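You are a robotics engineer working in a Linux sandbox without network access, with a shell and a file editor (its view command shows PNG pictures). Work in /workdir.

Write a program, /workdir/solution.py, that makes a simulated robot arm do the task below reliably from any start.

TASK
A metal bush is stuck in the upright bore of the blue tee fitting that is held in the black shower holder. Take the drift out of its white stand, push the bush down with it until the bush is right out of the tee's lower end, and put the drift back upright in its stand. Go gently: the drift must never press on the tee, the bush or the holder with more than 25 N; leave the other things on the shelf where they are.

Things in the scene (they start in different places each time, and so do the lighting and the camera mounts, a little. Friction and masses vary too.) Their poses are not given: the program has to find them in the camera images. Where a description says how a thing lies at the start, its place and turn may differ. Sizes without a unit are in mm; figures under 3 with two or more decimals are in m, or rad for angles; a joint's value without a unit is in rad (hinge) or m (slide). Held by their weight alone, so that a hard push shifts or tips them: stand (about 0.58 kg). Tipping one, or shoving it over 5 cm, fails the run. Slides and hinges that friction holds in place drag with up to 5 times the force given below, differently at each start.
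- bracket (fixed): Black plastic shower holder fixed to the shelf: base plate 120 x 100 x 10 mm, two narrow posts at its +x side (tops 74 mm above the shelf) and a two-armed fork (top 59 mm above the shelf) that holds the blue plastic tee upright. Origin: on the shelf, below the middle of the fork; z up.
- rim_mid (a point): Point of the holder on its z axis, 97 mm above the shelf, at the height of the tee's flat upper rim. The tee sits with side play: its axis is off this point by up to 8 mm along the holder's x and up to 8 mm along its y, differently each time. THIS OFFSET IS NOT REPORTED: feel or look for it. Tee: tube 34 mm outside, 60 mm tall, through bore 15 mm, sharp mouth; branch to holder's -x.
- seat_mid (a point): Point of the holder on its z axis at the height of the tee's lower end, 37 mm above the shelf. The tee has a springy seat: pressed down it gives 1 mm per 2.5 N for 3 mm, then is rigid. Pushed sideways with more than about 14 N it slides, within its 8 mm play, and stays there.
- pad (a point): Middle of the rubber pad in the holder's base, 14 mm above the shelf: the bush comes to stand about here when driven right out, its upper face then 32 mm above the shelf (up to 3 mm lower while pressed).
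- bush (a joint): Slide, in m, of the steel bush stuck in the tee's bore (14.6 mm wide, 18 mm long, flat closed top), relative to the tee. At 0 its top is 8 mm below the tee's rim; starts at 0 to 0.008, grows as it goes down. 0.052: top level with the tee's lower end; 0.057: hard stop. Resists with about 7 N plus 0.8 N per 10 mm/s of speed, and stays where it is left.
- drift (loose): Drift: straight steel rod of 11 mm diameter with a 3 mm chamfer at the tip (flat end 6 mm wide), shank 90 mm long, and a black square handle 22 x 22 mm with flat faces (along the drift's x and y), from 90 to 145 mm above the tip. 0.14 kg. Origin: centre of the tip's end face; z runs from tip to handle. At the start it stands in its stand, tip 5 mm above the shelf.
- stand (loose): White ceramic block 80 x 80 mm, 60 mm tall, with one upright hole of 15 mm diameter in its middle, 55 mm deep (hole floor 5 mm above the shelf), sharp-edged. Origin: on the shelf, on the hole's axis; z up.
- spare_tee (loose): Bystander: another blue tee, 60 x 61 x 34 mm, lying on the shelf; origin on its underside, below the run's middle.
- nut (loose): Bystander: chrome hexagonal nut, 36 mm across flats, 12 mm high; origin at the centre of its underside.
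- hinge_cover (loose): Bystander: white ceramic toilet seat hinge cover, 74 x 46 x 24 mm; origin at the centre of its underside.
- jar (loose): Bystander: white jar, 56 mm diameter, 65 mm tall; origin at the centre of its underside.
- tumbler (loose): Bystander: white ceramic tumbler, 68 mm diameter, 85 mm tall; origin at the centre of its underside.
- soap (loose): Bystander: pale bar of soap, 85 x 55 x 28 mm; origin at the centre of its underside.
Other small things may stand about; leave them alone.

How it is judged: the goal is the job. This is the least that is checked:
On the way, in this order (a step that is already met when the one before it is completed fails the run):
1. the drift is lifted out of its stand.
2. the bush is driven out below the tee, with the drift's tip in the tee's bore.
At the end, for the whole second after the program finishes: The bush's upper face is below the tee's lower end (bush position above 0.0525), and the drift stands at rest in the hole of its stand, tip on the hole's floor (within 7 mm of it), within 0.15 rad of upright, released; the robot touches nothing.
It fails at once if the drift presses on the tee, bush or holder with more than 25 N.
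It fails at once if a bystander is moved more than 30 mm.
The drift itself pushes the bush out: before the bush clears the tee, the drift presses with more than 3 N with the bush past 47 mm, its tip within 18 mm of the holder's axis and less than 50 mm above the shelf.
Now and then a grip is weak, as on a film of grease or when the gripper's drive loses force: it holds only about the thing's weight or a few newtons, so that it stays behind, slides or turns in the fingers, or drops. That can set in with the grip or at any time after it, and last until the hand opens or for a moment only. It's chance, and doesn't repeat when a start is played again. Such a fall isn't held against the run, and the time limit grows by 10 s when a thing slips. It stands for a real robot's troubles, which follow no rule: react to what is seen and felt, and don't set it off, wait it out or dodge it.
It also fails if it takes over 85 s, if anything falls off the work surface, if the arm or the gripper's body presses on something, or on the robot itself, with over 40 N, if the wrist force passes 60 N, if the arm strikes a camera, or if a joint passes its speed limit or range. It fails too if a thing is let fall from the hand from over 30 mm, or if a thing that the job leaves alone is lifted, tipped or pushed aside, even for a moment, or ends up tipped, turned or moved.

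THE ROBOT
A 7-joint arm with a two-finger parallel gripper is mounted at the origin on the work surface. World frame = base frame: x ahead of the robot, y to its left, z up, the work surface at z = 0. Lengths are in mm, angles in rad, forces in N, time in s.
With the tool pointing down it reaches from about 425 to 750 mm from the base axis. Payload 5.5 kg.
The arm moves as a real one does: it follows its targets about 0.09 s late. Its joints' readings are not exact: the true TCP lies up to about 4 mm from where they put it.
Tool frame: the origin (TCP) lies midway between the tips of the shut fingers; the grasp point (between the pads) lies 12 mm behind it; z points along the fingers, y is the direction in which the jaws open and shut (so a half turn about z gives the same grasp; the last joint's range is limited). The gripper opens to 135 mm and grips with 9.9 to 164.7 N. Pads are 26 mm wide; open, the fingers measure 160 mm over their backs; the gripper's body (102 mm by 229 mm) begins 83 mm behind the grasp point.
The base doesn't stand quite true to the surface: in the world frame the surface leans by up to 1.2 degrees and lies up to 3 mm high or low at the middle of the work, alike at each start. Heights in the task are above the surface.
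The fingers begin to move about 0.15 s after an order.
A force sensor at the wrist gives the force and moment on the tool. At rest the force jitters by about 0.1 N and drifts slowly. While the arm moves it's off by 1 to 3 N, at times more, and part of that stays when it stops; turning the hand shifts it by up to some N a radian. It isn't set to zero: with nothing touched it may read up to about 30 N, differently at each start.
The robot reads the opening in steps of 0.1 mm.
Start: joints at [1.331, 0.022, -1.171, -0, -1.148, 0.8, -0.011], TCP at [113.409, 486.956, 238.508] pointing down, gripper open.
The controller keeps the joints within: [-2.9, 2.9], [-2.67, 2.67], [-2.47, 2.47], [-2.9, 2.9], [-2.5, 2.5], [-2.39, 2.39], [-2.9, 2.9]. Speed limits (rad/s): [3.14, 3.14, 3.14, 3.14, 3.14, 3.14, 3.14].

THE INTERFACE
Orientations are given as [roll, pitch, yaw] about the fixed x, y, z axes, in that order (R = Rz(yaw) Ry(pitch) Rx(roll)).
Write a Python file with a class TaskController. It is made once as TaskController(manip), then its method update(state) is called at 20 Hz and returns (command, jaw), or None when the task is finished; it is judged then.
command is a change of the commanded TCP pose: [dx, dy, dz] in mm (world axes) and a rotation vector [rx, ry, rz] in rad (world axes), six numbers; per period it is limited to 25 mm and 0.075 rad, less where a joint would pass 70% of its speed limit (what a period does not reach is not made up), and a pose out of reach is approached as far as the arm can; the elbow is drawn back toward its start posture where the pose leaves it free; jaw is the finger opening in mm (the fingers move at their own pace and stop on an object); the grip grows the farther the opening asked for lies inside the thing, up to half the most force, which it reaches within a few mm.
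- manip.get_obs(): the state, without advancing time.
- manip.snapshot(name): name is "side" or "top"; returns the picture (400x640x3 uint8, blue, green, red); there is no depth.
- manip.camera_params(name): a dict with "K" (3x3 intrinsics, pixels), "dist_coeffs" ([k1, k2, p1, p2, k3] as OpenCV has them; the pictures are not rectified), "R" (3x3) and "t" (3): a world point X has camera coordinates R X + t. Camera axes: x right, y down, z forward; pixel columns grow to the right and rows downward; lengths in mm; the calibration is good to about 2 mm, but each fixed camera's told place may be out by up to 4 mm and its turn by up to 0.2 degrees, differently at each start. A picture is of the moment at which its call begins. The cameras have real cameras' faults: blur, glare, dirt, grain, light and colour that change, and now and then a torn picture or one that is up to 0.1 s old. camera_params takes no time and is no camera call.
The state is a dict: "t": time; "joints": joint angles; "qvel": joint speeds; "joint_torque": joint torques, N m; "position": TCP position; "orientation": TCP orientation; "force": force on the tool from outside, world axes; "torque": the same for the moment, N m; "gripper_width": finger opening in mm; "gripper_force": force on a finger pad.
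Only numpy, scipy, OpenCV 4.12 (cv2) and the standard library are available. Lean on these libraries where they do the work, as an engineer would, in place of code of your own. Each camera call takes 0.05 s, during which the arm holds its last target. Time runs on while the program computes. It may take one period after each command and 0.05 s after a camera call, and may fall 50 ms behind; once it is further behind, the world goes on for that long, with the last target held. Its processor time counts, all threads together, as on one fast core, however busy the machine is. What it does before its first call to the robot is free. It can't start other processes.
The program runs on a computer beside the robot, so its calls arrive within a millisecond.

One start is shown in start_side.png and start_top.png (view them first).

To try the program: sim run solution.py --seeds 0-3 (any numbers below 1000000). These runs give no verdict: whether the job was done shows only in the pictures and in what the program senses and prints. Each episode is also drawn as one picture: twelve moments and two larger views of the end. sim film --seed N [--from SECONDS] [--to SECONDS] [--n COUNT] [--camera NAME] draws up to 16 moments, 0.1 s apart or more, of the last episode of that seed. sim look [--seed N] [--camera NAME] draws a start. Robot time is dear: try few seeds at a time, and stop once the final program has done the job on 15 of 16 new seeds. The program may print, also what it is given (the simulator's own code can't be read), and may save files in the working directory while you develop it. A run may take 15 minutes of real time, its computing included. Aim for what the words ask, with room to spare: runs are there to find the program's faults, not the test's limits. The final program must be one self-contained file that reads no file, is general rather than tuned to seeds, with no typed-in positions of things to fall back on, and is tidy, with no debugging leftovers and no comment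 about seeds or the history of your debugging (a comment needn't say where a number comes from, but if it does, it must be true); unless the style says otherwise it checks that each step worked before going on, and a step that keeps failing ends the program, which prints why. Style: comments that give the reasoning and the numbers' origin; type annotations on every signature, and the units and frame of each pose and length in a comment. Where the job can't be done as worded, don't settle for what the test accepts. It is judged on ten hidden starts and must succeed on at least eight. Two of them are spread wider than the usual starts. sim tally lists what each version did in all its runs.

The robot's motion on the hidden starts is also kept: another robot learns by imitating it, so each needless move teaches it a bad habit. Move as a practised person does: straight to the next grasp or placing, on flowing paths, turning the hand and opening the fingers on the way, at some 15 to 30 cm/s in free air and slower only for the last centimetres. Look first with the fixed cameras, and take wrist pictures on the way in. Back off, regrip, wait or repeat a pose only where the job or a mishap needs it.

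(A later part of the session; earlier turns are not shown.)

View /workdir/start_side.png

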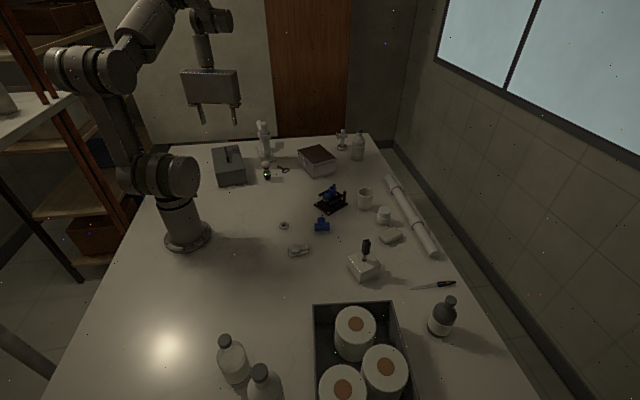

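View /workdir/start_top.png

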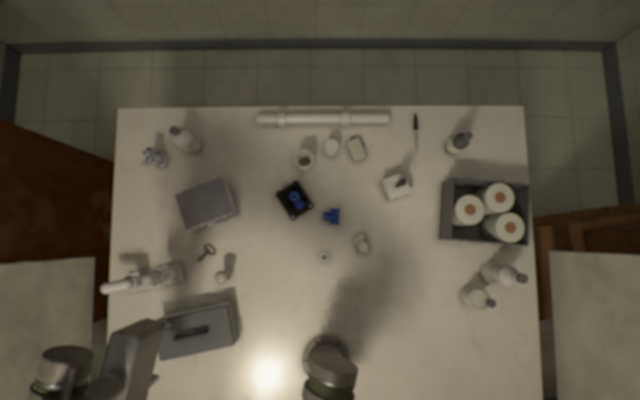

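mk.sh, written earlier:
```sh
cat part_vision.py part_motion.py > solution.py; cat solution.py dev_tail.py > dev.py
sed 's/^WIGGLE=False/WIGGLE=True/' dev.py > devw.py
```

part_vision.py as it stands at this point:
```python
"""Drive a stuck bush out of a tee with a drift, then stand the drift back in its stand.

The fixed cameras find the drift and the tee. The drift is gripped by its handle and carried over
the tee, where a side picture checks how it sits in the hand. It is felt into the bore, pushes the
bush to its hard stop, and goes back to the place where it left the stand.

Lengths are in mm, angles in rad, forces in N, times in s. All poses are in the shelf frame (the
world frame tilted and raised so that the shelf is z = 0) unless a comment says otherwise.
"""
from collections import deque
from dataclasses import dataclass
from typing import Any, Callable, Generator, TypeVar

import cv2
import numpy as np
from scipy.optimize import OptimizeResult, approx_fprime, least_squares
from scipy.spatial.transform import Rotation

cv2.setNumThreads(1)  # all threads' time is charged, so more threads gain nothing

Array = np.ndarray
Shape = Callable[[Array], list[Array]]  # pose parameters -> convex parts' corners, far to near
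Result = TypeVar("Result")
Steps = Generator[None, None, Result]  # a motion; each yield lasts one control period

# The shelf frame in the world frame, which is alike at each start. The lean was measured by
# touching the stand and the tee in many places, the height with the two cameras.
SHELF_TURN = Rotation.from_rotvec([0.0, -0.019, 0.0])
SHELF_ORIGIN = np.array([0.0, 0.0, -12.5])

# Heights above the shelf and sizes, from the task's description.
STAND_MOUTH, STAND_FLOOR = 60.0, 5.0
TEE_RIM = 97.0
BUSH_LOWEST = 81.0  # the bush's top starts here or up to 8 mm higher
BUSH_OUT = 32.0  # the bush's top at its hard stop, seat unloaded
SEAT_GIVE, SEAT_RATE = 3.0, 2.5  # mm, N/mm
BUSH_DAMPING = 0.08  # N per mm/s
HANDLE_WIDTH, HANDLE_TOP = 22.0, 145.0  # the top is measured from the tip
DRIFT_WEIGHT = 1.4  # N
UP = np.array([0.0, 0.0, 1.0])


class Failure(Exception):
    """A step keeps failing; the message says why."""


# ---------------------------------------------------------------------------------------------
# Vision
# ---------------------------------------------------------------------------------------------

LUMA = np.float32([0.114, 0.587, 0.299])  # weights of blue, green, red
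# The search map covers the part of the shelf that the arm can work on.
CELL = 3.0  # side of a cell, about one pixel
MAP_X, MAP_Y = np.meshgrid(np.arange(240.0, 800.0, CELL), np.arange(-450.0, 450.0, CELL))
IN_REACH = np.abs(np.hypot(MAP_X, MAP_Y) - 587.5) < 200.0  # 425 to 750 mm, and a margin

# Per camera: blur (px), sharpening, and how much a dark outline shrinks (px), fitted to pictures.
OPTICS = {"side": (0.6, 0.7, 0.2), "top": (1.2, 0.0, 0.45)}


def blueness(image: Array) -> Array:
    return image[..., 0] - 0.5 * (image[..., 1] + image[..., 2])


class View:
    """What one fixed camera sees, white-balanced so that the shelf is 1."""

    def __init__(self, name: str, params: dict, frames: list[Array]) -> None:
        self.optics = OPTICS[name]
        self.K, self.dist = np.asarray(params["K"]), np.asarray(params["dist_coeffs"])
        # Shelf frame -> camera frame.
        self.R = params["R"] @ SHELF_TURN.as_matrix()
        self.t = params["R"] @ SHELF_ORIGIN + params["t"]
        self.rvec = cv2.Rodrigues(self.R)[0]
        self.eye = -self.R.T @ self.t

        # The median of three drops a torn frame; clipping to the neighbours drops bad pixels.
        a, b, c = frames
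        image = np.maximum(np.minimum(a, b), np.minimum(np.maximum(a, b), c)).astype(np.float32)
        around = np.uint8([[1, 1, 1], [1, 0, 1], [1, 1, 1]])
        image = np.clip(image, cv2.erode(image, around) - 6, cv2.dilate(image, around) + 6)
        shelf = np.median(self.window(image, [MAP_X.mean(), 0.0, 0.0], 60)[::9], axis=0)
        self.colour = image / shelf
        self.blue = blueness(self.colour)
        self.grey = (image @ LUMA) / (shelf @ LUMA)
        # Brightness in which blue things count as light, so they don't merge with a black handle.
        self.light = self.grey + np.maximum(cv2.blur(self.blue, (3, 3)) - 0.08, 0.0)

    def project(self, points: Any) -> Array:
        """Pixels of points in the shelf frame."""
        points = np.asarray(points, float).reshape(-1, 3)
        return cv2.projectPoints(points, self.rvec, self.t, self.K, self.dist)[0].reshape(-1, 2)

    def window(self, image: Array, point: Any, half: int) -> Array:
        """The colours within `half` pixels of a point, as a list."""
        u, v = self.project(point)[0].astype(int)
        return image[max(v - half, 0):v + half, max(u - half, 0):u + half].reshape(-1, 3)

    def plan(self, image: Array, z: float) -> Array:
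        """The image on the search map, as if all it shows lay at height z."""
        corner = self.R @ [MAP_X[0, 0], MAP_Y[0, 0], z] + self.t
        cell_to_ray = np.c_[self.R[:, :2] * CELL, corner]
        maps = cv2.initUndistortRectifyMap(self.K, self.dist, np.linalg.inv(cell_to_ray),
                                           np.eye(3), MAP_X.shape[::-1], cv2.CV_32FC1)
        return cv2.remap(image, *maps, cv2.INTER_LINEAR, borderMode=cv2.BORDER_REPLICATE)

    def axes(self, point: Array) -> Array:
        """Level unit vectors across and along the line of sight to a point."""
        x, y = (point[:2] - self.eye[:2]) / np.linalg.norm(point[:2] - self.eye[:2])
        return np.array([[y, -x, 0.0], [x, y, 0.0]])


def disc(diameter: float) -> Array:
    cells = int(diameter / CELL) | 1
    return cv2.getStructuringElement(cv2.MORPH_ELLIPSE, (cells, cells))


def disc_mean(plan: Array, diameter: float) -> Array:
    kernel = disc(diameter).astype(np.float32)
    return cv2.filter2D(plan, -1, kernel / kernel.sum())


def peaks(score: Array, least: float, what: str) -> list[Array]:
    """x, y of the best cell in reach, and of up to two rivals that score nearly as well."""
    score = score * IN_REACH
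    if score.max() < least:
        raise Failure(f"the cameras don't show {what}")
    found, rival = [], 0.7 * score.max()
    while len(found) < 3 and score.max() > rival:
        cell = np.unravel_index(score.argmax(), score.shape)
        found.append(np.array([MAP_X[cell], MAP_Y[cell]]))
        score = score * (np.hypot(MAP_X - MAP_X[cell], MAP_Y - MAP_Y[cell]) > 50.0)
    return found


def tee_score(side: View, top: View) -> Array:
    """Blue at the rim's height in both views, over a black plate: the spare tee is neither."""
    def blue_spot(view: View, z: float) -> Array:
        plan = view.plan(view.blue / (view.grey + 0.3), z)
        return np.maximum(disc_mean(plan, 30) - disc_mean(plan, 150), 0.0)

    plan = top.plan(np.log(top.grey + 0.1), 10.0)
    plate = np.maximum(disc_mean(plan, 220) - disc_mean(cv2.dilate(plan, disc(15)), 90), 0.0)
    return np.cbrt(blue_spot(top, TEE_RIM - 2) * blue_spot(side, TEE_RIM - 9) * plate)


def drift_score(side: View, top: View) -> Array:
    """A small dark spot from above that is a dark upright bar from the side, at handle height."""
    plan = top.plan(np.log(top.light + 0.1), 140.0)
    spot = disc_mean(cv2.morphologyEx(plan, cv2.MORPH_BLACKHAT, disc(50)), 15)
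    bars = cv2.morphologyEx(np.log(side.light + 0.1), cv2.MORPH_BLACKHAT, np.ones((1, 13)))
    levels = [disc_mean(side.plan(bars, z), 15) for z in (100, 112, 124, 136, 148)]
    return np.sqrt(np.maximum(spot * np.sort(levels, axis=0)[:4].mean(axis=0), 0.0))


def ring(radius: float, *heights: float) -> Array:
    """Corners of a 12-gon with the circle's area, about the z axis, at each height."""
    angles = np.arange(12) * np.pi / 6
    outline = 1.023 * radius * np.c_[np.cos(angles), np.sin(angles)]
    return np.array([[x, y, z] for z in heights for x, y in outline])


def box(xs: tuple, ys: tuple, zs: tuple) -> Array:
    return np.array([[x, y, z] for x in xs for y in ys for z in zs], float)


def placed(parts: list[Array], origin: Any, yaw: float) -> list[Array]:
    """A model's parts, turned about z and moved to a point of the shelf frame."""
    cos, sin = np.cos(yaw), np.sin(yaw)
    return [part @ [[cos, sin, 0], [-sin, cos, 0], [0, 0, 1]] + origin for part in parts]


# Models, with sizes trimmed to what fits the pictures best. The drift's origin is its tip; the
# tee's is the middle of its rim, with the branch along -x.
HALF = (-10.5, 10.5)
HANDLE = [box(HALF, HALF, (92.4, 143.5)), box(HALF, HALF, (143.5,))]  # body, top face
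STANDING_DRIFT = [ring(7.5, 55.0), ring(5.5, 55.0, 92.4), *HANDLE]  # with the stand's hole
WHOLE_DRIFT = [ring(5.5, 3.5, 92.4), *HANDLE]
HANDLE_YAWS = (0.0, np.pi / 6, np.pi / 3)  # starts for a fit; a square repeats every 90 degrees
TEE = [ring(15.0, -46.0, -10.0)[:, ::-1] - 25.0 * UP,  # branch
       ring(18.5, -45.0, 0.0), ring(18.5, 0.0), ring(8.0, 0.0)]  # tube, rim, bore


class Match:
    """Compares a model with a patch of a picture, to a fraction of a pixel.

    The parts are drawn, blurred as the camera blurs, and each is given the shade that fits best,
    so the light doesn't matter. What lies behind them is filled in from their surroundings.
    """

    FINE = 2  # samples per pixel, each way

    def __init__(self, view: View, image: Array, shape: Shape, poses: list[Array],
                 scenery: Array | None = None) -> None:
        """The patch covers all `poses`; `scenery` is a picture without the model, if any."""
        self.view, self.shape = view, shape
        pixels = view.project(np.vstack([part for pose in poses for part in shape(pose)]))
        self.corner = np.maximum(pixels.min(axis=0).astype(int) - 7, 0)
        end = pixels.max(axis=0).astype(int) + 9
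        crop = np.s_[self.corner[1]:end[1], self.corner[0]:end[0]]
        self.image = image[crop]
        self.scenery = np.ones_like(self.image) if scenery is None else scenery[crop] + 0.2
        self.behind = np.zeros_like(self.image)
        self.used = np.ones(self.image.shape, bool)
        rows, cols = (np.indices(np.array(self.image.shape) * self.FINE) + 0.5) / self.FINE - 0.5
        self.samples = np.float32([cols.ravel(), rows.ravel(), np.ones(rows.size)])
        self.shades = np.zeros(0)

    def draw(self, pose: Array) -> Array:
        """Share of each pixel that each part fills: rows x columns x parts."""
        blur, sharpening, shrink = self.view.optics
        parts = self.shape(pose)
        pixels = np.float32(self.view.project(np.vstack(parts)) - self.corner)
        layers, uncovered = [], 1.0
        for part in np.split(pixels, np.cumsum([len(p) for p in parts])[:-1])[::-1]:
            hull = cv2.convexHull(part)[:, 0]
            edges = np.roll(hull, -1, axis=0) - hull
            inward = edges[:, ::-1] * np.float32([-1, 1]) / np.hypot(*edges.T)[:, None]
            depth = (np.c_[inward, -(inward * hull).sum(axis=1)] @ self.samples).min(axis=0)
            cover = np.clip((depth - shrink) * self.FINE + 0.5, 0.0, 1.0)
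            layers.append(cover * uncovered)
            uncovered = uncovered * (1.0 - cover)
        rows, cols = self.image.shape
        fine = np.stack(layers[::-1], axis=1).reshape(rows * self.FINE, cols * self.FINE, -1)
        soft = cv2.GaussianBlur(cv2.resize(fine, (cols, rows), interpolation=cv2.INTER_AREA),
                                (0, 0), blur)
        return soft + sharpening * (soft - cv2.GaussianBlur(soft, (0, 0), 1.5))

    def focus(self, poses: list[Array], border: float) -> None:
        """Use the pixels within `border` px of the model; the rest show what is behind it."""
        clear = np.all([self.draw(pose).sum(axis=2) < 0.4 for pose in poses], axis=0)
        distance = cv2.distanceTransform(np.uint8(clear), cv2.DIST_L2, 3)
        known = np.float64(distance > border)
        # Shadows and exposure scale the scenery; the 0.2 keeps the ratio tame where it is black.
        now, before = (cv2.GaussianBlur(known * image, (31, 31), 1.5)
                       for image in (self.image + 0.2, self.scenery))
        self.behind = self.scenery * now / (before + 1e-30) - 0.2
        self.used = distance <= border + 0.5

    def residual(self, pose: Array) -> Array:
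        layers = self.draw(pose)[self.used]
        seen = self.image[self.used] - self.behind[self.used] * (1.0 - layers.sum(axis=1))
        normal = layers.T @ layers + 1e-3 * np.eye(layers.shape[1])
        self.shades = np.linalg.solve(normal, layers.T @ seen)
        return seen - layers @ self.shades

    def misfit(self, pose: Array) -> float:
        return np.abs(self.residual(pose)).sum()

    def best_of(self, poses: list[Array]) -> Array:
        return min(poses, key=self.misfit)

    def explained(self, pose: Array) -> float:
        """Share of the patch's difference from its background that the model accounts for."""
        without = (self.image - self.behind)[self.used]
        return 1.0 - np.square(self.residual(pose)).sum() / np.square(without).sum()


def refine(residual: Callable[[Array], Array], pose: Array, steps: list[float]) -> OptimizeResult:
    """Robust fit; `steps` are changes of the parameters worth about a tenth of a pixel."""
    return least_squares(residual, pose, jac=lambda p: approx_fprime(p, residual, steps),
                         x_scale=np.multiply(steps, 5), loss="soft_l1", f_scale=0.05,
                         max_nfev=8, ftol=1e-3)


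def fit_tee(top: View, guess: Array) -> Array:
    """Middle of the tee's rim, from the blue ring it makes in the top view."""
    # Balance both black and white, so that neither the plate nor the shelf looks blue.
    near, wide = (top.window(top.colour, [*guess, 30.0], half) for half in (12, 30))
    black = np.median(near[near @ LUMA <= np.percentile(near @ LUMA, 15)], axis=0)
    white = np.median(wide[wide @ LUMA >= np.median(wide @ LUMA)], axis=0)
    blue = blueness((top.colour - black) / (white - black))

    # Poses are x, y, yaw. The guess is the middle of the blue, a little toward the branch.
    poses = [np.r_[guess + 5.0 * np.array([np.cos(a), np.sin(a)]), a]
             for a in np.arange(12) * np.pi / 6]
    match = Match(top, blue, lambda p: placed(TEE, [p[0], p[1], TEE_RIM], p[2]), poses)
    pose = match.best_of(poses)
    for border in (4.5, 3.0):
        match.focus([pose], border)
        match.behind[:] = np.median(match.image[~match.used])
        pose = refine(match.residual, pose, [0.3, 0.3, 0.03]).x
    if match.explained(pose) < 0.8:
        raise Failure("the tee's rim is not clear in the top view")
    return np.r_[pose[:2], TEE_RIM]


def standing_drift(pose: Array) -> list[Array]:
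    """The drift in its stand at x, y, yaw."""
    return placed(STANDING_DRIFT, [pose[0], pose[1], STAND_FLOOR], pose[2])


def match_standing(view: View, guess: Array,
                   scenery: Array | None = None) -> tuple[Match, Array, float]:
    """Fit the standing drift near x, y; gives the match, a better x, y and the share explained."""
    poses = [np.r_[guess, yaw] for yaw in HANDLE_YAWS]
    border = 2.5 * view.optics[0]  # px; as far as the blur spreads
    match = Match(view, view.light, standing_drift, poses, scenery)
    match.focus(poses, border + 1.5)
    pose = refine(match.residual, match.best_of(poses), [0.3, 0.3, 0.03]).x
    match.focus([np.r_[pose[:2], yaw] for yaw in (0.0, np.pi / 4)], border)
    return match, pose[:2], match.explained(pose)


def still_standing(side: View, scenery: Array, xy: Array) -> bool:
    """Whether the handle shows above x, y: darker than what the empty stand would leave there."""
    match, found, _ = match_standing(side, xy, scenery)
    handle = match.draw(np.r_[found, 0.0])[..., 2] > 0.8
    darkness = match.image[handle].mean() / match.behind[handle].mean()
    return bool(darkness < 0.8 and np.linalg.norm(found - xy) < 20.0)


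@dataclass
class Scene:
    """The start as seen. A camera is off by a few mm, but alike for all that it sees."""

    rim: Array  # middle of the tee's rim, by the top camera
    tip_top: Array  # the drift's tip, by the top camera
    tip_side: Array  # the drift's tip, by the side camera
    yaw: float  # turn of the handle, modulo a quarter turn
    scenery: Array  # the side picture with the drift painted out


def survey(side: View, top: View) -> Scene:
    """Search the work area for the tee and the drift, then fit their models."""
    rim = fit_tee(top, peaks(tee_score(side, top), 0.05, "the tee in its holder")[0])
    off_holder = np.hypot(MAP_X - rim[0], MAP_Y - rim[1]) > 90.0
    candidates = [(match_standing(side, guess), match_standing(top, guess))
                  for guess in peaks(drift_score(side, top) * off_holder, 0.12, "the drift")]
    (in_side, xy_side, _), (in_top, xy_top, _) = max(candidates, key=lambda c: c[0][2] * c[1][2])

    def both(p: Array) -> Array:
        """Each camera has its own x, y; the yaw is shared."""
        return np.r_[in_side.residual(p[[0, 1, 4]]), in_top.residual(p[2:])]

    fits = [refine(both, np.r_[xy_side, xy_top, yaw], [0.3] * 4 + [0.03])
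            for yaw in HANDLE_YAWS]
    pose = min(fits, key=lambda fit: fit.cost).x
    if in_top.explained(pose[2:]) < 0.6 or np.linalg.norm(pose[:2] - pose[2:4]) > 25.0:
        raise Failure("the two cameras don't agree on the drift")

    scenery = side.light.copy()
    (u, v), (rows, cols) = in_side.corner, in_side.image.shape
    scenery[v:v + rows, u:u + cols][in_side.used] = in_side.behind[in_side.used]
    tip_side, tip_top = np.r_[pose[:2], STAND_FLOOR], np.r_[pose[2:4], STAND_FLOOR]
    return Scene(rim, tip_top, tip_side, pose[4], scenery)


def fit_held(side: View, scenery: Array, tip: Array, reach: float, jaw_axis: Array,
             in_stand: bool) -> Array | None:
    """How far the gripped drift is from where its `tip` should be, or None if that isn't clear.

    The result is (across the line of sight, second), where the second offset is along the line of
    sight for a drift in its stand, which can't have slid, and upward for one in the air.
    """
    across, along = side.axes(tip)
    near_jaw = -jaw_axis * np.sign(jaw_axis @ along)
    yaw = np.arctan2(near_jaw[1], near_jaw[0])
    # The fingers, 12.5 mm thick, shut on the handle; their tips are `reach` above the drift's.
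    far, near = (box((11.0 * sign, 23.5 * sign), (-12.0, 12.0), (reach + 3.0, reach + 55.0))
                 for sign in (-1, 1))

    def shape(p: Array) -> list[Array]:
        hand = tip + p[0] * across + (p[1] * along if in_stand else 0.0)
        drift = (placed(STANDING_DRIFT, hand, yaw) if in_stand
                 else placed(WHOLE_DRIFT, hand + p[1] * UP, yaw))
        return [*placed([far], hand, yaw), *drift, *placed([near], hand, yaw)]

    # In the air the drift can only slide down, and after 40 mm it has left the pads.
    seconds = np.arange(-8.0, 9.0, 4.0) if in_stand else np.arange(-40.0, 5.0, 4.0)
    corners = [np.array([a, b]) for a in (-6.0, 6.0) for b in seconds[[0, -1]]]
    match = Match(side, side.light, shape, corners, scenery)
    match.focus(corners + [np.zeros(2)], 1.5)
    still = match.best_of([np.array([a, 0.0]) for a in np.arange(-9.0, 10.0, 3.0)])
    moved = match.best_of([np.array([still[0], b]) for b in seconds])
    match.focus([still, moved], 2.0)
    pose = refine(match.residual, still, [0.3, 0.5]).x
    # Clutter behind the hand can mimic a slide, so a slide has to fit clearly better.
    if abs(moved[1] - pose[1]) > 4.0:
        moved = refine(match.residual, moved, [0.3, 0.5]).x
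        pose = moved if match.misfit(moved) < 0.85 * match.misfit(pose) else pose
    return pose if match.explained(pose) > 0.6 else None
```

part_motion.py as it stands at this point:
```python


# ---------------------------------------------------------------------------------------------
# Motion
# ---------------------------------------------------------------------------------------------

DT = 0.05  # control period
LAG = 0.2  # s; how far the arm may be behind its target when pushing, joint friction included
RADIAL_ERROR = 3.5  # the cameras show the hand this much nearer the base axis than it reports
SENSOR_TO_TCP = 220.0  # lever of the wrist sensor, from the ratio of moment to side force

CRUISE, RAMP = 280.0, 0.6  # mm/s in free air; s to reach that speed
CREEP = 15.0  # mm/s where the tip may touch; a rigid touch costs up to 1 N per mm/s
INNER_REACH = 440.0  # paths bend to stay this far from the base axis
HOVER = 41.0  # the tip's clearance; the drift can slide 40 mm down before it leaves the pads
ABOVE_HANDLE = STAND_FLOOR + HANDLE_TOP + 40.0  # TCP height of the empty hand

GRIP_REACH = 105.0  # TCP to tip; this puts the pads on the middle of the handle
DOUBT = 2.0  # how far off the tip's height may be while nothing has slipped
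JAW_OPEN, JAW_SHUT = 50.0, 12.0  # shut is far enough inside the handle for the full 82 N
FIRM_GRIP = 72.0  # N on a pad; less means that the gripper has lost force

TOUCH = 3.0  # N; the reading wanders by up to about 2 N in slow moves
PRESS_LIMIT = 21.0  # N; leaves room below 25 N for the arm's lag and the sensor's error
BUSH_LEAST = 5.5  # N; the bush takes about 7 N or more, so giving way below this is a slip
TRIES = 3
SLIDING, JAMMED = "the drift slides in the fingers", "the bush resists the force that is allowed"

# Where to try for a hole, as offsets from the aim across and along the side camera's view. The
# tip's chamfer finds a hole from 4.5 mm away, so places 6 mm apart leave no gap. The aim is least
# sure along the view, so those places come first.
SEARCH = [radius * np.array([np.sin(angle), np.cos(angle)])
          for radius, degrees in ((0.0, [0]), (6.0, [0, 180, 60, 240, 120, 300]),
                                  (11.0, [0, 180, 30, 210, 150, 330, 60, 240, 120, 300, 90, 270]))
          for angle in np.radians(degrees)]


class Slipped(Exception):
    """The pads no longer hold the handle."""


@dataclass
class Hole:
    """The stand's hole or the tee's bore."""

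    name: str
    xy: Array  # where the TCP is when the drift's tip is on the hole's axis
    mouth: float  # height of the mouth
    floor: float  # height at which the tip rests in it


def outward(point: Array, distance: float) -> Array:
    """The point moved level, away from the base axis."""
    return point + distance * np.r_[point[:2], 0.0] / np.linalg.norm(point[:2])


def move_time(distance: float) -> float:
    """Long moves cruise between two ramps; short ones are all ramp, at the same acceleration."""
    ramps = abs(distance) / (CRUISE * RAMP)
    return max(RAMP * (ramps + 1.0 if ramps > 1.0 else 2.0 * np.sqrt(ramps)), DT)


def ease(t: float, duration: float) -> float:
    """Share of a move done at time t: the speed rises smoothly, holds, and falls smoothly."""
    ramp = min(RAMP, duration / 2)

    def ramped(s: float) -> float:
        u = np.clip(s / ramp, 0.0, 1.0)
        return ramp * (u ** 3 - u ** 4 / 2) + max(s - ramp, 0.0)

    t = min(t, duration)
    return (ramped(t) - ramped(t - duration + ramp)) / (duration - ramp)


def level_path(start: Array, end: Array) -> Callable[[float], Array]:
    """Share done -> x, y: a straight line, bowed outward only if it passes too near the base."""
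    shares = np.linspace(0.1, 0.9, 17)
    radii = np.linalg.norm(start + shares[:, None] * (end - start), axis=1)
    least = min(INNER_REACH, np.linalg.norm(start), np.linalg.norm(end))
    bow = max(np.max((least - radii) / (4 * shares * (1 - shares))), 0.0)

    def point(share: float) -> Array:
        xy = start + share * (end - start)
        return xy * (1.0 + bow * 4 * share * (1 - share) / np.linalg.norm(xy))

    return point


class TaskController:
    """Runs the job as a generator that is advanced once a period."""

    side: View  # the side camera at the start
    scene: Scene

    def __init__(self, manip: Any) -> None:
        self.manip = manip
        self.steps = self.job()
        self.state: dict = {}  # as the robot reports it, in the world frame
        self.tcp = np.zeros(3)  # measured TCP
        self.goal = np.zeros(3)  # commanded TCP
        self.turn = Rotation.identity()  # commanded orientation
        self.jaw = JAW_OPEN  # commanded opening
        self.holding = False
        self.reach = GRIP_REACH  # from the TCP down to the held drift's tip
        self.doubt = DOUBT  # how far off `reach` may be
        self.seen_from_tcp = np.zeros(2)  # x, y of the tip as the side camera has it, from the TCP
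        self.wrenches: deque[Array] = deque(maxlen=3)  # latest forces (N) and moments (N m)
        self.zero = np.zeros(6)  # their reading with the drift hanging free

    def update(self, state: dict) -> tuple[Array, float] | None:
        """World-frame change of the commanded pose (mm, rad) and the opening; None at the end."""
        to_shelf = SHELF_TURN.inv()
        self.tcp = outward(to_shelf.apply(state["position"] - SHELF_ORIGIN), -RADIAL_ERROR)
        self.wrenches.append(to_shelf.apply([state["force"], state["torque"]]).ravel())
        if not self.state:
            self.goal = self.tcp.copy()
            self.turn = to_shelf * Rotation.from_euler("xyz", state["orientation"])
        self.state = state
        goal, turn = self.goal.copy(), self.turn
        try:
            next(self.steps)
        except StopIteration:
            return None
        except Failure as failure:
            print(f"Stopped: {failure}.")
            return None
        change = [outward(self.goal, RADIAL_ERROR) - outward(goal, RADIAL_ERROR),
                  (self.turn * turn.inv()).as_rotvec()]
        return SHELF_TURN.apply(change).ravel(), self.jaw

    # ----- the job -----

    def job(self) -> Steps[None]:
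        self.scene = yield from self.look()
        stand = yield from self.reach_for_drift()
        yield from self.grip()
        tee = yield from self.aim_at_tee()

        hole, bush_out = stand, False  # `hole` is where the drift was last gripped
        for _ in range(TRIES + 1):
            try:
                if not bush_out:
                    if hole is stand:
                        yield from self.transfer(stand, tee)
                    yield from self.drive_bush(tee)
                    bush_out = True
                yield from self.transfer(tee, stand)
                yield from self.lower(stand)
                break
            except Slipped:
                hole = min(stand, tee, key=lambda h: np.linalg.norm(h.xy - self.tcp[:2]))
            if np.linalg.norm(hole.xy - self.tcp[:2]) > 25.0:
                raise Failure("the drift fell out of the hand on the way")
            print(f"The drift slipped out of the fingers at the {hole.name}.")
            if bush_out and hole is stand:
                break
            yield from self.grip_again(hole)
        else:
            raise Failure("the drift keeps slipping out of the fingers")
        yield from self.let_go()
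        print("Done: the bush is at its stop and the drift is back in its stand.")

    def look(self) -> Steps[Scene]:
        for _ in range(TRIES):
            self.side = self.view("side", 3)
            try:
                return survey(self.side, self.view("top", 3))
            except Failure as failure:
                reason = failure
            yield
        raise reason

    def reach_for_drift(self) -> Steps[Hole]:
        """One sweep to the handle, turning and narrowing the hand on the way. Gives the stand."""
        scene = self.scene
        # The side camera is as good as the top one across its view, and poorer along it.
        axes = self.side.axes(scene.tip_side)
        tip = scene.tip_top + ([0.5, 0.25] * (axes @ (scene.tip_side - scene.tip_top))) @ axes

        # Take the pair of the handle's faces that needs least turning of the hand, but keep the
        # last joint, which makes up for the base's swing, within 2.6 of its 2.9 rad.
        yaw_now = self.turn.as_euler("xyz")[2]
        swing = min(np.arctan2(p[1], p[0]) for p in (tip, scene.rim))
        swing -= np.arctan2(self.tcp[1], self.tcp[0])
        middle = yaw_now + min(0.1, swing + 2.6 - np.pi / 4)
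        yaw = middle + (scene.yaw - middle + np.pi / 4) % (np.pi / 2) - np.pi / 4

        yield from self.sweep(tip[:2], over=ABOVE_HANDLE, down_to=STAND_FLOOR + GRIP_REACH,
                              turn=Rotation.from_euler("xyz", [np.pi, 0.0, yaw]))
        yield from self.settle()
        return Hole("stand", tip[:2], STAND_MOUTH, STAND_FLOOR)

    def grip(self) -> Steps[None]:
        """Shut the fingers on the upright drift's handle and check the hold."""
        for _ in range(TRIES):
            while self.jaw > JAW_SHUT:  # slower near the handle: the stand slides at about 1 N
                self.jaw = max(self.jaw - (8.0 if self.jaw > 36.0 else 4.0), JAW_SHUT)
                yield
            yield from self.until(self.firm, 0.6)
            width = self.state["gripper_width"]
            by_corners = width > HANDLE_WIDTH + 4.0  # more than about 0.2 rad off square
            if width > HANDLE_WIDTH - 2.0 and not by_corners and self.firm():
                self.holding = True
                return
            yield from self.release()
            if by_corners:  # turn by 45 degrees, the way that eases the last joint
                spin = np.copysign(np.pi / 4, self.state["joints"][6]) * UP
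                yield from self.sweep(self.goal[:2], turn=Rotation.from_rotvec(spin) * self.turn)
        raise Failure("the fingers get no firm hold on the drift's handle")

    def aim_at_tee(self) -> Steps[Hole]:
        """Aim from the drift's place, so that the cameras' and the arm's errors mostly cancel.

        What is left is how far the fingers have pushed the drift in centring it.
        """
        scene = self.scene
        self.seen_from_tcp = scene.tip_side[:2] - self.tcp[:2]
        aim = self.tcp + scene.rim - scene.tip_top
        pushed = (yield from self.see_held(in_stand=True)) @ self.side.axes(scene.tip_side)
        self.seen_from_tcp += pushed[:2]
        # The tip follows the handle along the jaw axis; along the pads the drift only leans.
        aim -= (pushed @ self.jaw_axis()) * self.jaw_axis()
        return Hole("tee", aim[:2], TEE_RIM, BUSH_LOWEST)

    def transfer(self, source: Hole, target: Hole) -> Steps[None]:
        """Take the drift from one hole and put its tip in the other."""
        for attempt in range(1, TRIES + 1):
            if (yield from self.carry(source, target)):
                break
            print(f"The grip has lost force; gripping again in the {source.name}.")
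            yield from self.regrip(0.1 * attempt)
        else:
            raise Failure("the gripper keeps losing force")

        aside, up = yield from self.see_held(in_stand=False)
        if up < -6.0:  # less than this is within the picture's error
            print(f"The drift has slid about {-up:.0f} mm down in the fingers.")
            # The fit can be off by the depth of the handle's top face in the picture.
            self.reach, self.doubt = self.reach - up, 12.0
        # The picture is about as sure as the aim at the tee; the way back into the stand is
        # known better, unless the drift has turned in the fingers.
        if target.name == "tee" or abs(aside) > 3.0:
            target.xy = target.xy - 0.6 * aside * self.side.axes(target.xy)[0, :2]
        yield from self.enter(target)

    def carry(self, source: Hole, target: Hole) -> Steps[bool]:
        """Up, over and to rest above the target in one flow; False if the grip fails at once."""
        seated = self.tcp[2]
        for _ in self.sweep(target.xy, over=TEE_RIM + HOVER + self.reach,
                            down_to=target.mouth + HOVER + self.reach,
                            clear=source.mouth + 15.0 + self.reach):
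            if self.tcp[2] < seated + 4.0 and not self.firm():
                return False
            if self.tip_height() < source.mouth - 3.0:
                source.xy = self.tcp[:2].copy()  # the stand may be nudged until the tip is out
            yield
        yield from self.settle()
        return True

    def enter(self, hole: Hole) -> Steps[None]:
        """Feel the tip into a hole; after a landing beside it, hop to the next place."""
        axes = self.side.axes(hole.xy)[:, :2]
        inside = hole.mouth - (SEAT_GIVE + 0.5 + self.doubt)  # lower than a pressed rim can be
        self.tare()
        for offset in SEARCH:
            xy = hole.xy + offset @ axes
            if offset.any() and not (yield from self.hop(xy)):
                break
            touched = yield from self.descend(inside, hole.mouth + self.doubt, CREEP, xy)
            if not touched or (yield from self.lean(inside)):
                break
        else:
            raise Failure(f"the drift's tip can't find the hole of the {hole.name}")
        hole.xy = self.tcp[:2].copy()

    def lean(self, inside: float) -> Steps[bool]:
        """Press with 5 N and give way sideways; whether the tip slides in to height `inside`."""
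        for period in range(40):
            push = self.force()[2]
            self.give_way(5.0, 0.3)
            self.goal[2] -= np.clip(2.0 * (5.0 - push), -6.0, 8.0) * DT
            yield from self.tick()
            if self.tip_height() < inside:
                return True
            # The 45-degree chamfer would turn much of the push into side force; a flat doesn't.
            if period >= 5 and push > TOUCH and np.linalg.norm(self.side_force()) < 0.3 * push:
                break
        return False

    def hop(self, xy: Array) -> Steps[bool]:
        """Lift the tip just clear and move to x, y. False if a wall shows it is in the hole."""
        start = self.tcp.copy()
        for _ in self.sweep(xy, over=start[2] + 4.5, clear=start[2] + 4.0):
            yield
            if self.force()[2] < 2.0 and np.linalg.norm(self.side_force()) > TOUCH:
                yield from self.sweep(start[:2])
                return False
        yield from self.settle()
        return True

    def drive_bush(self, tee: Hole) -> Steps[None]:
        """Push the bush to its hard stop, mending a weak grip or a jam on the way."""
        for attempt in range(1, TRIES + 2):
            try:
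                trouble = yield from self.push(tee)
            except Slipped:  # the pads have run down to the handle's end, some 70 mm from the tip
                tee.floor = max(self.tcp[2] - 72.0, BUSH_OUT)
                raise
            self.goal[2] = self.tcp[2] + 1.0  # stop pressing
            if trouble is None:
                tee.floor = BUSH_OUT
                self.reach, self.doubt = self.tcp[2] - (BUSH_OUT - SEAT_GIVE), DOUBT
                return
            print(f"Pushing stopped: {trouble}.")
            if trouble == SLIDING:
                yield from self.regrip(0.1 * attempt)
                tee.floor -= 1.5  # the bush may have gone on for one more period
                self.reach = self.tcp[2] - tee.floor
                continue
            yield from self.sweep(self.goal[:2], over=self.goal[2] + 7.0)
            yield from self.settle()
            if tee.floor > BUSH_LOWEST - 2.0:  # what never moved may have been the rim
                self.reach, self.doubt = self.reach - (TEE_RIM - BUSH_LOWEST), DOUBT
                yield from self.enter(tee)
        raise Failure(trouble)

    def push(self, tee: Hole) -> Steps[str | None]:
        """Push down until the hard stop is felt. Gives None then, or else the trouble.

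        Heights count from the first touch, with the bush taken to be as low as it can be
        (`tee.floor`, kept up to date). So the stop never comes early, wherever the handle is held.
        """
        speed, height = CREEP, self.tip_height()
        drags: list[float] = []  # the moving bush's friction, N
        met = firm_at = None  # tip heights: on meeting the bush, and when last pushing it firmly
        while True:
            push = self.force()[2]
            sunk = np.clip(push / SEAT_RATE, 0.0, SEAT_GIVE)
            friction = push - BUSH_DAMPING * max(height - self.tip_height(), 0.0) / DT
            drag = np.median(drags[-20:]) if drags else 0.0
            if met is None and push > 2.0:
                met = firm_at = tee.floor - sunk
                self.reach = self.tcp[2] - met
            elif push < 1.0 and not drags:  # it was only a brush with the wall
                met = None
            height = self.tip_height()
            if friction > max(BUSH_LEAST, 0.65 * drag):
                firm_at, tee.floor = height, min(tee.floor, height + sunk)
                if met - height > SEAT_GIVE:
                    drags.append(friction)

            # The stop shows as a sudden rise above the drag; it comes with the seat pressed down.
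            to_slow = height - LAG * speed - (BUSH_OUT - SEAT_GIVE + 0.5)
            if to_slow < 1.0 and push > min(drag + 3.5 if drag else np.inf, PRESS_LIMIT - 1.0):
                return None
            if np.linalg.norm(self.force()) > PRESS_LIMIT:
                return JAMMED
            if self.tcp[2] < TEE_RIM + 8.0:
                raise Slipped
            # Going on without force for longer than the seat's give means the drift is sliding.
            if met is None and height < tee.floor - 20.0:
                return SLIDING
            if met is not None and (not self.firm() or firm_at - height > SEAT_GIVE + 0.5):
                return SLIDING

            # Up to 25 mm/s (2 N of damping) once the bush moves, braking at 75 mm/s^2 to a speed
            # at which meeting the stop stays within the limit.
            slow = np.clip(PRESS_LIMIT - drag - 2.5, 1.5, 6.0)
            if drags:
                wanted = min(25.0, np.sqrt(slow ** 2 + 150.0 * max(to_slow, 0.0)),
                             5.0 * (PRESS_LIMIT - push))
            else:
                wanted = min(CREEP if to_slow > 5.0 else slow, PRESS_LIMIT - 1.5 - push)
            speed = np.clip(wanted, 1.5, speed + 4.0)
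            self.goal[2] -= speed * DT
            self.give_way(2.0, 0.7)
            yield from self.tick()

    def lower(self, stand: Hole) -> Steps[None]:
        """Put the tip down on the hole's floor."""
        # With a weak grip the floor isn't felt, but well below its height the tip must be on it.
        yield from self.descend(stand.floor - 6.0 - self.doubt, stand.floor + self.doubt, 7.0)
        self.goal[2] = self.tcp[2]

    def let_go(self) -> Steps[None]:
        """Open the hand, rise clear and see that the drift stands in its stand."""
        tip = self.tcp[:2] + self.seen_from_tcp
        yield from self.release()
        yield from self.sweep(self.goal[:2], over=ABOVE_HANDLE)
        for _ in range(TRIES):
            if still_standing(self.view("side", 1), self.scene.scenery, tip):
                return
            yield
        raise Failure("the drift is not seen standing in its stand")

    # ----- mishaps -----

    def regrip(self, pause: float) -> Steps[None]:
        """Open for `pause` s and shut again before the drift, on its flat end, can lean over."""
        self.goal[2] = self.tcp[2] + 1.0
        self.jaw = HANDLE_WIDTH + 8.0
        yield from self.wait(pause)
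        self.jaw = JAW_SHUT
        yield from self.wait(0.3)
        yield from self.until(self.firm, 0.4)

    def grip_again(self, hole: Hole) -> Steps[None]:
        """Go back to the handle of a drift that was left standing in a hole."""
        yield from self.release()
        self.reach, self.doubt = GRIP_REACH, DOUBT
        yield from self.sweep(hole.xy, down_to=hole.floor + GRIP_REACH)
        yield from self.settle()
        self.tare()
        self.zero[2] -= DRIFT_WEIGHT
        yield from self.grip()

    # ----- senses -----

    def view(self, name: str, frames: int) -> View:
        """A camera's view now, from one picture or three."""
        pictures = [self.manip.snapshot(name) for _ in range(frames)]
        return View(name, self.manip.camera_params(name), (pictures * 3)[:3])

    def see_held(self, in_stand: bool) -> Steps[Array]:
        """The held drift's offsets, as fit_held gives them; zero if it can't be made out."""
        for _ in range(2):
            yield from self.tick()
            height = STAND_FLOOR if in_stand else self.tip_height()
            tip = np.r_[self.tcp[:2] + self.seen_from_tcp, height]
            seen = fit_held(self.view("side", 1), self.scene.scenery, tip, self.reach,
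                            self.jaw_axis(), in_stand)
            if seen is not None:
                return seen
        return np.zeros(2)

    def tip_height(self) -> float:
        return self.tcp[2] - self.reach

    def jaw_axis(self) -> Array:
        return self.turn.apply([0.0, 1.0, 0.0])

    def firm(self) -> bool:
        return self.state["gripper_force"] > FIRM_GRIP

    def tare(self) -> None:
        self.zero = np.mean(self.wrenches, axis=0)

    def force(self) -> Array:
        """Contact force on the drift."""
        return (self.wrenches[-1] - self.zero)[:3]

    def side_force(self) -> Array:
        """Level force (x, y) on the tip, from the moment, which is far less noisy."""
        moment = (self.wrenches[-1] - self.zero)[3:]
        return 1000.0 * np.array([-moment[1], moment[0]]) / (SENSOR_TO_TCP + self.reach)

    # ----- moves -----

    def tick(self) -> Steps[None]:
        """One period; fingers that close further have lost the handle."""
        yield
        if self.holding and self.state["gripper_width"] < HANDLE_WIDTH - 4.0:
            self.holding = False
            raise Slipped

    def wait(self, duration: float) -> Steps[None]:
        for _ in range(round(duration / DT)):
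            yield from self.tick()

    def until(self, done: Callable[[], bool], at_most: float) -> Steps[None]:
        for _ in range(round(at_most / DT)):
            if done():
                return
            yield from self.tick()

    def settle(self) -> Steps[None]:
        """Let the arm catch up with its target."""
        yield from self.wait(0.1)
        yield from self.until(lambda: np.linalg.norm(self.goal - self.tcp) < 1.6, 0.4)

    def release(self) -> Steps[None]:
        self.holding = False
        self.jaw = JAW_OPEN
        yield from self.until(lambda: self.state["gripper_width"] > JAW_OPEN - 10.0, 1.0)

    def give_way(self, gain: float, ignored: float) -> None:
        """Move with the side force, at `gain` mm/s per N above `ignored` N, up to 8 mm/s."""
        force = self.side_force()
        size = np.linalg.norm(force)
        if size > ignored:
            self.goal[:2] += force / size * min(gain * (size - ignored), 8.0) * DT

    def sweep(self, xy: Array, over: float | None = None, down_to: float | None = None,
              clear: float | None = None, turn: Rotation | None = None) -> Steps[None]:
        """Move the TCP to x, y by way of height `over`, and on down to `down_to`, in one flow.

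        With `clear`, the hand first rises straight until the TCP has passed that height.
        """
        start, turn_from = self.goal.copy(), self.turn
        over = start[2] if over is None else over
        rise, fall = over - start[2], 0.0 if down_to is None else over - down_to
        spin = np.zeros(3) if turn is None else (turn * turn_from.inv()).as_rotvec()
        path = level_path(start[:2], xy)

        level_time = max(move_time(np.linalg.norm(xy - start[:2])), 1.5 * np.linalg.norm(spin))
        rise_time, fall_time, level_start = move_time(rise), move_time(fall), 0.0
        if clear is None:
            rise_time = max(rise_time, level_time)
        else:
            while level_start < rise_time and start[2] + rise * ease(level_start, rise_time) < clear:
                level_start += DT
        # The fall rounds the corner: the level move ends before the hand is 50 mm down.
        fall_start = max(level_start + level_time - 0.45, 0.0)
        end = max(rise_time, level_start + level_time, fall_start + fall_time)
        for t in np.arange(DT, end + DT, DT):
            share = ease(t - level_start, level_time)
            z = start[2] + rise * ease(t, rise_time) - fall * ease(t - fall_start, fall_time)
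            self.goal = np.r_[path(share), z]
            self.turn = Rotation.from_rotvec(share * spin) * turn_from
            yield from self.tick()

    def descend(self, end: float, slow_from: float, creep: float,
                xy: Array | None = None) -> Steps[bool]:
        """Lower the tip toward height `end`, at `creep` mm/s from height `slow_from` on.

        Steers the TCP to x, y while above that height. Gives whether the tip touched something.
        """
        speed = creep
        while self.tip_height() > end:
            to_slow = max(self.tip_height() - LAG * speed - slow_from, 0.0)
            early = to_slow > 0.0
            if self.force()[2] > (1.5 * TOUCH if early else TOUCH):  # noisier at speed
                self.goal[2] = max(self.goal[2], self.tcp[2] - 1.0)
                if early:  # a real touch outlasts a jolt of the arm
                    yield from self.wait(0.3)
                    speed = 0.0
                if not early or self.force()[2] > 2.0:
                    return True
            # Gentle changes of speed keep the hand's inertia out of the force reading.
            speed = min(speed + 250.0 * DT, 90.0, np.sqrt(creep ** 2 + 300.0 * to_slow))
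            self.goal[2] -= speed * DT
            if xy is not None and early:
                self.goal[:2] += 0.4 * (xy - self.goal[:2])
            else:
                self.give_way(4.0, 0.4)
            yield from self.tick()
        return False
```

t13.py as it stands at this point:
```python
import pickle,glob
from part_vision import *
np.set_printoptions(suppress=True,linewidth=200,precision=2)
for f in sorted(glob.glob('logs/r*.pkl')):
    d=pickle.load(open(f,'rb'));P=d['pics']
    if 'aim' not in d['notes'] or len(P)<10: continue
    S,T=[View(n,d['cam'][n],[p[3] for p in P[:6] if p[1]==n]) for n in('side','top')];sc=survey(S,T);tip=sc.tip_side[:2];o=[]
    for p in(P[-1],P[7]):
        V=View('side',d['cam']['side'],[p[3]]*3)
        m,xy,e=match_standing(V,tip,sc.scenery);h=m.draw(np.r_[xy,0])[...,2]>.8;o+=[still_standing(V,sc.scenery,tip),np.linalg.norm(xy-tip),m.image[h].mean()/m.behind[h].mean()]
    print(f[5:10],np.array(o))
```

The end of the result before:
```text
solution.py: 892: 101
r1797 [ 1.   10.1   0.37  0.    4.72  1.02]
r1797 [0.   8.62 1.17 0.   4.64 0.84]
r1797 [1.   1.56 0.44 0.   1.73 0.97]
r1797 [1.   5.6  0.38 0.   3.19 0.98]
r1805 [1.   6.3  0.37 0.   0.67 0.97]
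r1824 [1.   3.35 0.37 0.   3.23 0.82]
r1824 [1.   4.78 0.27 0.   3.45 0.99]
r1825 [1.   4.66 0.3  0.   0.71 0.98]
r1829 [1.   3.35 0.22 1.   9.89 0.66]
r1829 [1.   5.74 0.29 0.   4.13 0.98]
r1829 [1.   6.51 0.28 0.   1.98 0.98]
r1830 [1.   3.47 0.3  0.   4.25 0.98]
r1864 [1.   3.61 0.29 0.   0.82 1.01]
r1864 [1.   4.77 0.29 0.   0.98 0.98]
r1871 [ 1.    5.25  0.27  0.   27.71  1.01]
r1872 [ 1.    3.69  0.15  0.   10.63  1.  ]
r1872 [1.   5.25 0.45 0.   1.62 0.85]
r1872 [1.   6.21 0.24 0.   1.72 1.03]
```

```bash
cd /workdir; cat > t14.py <<'E'
import pickle,glob
from part_vision import *
d=pickle.load(open('logs/r17978973.pkl','rb'));P=d['pics']
S,T=[View(n,d['cam'][n],[p[3] for p in P[:6] if p[1]==n]) for n in('side','top')];sc=survey(S,T);tip=sc.tip_side[:2]
V=View('side',d['cam']['side'],[P[-1][3]]*3);m,xy,e=match_standing(V,tip,sc.scenery);print(m.shades,xy-tip,len(P))
u=V.project([*tip,110])[0].astype(int);c=np.s_[u[1]-30:u[1]+30,u[0]-20:u[0]+20];B=V.light.copy();B[m.corner[1]:,m.corner[0]:][:m.image.shape[0],:m.image.shape[1]]=m.behind
cv2.imwrite('pics/a.png',cv2.resize((np.hstack([S.light[c],sc.scenery[c],V.light[c],B[c]]).clip(0,1.3)*196).astype(np.uint8),None,fx=9,fy=9,interpolation=0))
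E
python3 t14.py
```

View /workdir/pics/a.png

```text
[-0.49711383  1.01554637  0.76073881  0.80733461] [3.28054132 7.97188385] 10
```

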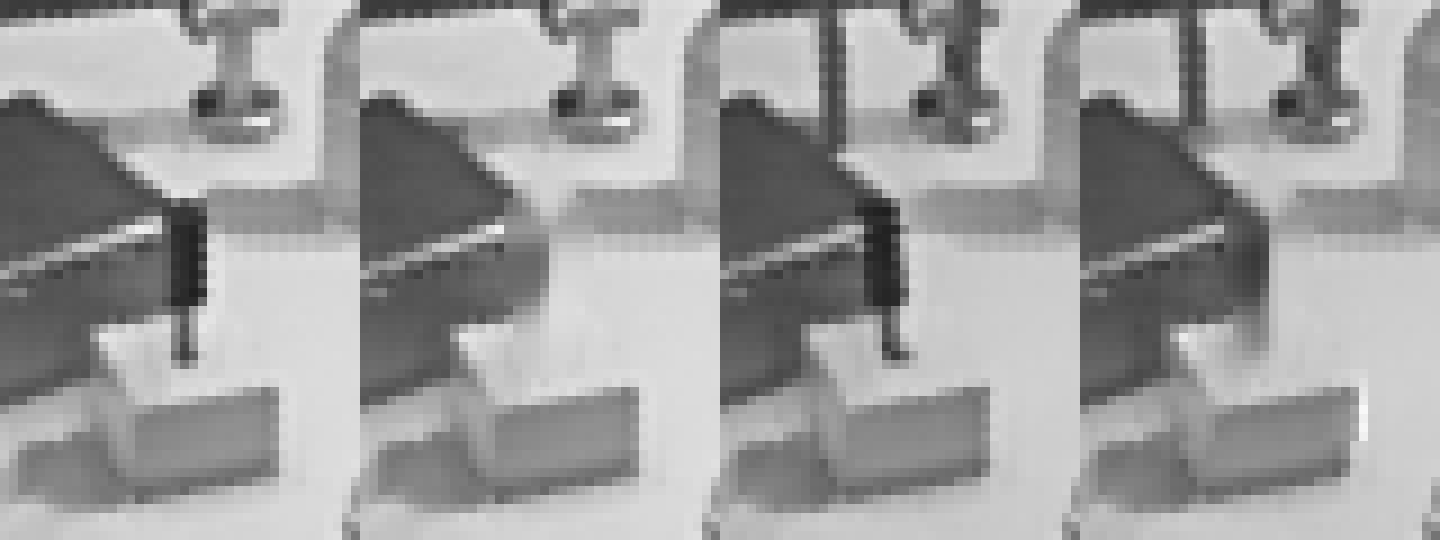

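```bash
cd /workdir; python3 - <<'E'
def rep(a,b):
    global s
    assert s.count(a)==1,(s.count(a),a)
    s=s.replace(a,b)
s=open('part_vision.py').read()
a=s.index("def still_standing");b=s.index("@dataclass\nclass Scene")
s=s[:a]+'''def still_standing(side: View, scenery: Array, xy: Array) -> bool:
    """Whether the handle shows as a dark bar within 12 mm of x, y; it may lean in the hole."""
    asides, heights = np.arange(-27.0, 28.0, 3.0), (105.0, 115.0, 125.0, 135.0)
    points = [np.r_[xy, z] + aside * side.axes(xy)[0] for aside in asides for z in heights]
    u, v = np.rint(side.project(points)).astype(int).T
    now, empty = (image[v, u].reshape(len(asides), -1).mean(axis=1)
                  for image in (side.light, scenery))
    change = now / empty
    return bool(change[np.abs(asides) <= 12.0].min() < 0.75 * np.percentile(change, 75))


'''+s[b:]
rep('''def match_standing(view: View, guess: Array,
                   scenery: Array | None = None) -> tuple[Match, Array, float]:''','''def match_standing(view: View, guess: Array) -> tuple[Match, Array, float]:''')
rep("standing_drift, poses, scenery)","standing_drift, poses)")
open('part_vision.py','w').write(s)
s=open('part_motion.py').read()
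rep('''            while level_start < rise_time and start[2] + rise * ease(level_start, rise_time) < clear:''','''            while rise * ease(level_start, rise_time) < min(clear - start[2], rise - 0.1):''')
open('part_motion.py','w').write(s)
s=open('t13.py').read()
a=s.index("        m,xy,e=");b=s.index("    print(f[5")
open('t13.py','w').write(s[:a]+"        o+=[still_standing(V,sc.scenery,tip)]\n"+s[b:].replace("print(f[5:10],np.array(o))","print(o,end=' ')"))
E
python3 t13.py; sh mk.sh
cat > faultA.py <<'E'

# injected faults: drift stays behind in the stand, wrong aim at the tee, stays behind in the tee, wrong aim at the stand
Dev=TaskController
class TaskController(Dev):
    done=set();fake=False
    def firm(s): return s.fake or super().firm()
    def carry(s,src,tgt):
        if src.name not in s.done:
            s.done.add(src.name);z=s.tcp[2];s.fake=True;s.jaw=25;yield from s.wait(.3)
            try:
                for _ in super().carry(src,tgt):
                    if s.tcp[2]>z+18: s.jaw=JAW_SHUT
                    yield
            finally: s.fake=False
        tgt.xy=tgt.xy+([1,-7] if tgt.name=='tee' else [5,5])
        return (yield from super().carry(src,tgt))
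    def see_held(s,in_stand):
        r=yield from super().see_held(in_stand);return r
E
cat > faultB.py <<'E'

# injected faults: handle held 14 mm higher than believed (a slide), grip lets the hand run down mid-push unannounced
Dev=TaskController
class TaskController(Dev):
    fake=False;n=0
    def firm(s): return s.fake or super().firm()
    def aim_at_tee(s):
        tee=yield from super().aim_at_tee();yield from s.release();yield from s.sweep(s.goal[:2],over=s.goal[2]+16);yield from s.settle();yield from s.grip();return tee
    def push(s,tee):
        g=super().push(tee);s.n+=1
        try:
            while True:
                if s.n==1 and s.tip_height()<62: s.fake=True;s.jaw=23
                next(g);yield
        except StopIteration as e:
            s.fake=False;return e.value
E
cat dev.py faultA.py > devA.py; cat dev.py faultB.py > devB.py
sim run devA.py --seeds 21-22 | grep -v drawn; sim run devB.py --seeds 23-24 | grep -v drawn
```

```text
[True, False] [True, True] [True, False] [True, False] [True, False] [True, False] [True, False] [True, False] [True, True] [True, False] [True, False] [True, False] [True, False] [True, False] [True, False] [True, False] [True, True] [True, False] seed 21: ran (32.47 s, 0.57 s of it while the program computed)
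  peaks (forces smoothed over 0.04 s; joint_speed as a share of its limit): {'wrist_N': 23.42, 'joint_speed': 0.24}
  printed:
    4.9 grip [594.7 -87.8 110.9] 21.605 [-6.9 -4.6] -96
    held [2.1 3.9]
    The drift slipped out of the fingers at the stand.
    6.1 release [595.9 -87.8 191.7] tip 86.7
    8.2 grip [595.2 -87.  110.6] 21.753999999999998 [-6.9 -4.6] -96
    held [-0.3  1.8]
    13.7 in tee [633.2 213.6 196.4] moved [1.2 6. ] took 3.1
    17.5 stop [632.6 213.1 133.9] reach 104.9 drag 13.5 moved [0.6 5.5]
    The drift slipped out of the fingers at the tee.
    18.4 release [632.1 208.2 212.2] tip 107.4
    20.2 grip [633.1 208.9 137.7] 21.605 [-6.9 -4.6] -96
    held [0. 0.]
    28.8 in stand [598.7 -86.9 159.4] moved [-2.6 -4.9] took 6.0
    30.0 release [598.3 -87.7 111.9] tip 6.9
    Done: the bush is at its stop and the drift is back in its stand.
    /workdir/logs/r20475392.pkl maxF 15.2 q7 1.62 mingrip 0
seed 22: ran (42.82 s, 0.22 s of it while the program computed)
  peaks (forces smoothed over 0.04 s; joint_speed as a share of its limit): {'wrist_N': 22.11, 'joint_speed': 0.2}
  printed:
    3.9 grip [516.9 168.9 110.7] 21.903 [3.1 7.4] -125
    held [-3.  -2.5]
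    The drift slipped out of the fingers at the stand.
    5.0 release [518.8 168.8 192. ] tip 87.0
    7.0 grip [518.  169.  110.6] 21.605 [3.1 7.4] -125
    The grip has lost force; gripping again in the stand.
    held [ 1.7 -4.1]
    22.7 in tee [636.7 -75.8 196.2] moved [ -3.2 -10.4] took 12.9
    Pushing stopped: the bush resists the force that is allowed.
    27.4 in tee [635.9 -73.4 172.5] moved [-0.8  2.5] took 1.8
    Pushing stopped: the bush resists the force that is allowed.
    30.7 in tee [631.9 -71.8 173.1] moved [-3.9  1.5] took 1.6
    Pushing stopped: the bush resists the force that is allowed.
    34.6 in tee [626.7 -71.4 176.5] moved [-5.3  0.5] took 2.0
    Pushing stopped: the bush resists the force that is allowed.
    41.5 in tee [630.1 -72.4 173.6] moved [ 3.4 -1. ] took 5.8
    Stopped: the bush resists the force that is allowed.
    /workdir/logs/r20490463.pkl maxF 25.8 q7 1.10 mingrip 0
2 run
seed 23: ran (27.35 s, 0.4 s of it while the program computed)
  peaks (forces smoothed over 0.04 s; joint_speed as a share of its limit): {'wrist_N': 16.7, 'joint_speed': 0.32}
  printed:
    4.9 grip [ 560.8 -139.7  110.6] 21.753999999999998 [-3.9  1.8] -62
    held [0.5 1.2]
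    5.0 release [ 560.8 -139.9  110.6] tip 5.6
    6.6 grip [ 560.9 -139.9  126.6] 21.605 [-3.9  1.8] -62
    held [ -2.1 -14.7]
    The drift has slid about 15 mm down in the fingers.
    14.5 in tee [680.8 145.9 213.6] moved [-1.2 -3. ] took 5.2
    Pushing stopped: the drift slides in the fingers.
    18.0 stop [679.6 149.3 154.5] reach 125.5 drag 12.7 moved [-2.3  0.4]
    held [ 0.1 13.8]
    22.4 in stand [ 560.8 -139.6  179.6] moved [0.2 0.1] took 1.7
    24.9 release [ 559.9 -139.5  122.3] tip -3.2
    Done: the bush is at its stop and the drift is back in its stand.
    /workdir/logs/r20555672.pkl maxF 18.0 q7 2.32 mingrip 0
seed 24: ran (25.62 s, 0.47 s of it while the program computed)
  peaks (forces smoothed over 0.04 s; joint_speed as a share of its limit): {'wrist_N': 17.51, 'joint_speed': 0.19}
  printed:
    4.3 grip [628.2 161.7 110.7] 21.605 [ 1.4 -5.6] -108
    held [-1.7  4.1]
    4.4 release [628.2 161.7 110.7] tip 5.7
    6.0 grip [627.9 161.5 125.4] 21.605 [ 1.4 -5.6] -108
    held [  1.1 -14.9]
    The drift has slid about 15 mm down in the fingers.
    12.2 in tee [ 572.3 -146.2  207.4] moved [-0.1  2.4] took 3.6
    Pushing stopped: the drift slides in the fingers.
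    17.5 stop [ 569.9 -148.4  141.2] reach 112.2 drag 13.1 moved [-2.5  0.2]
    held [-0.  -1.2]
    21.9 in stand [628.3 162.2 165.9] moved [0.3 0.8] took 1.7
    23.2 release [628.3 161.1 117.3] tip 5.1
    Done: the bush is at its stop and the drift is back in its stand.
    /workdir/logs/r20552693.pkl maxF 15.6 q7 1.54 mingrip 0
2 run
```

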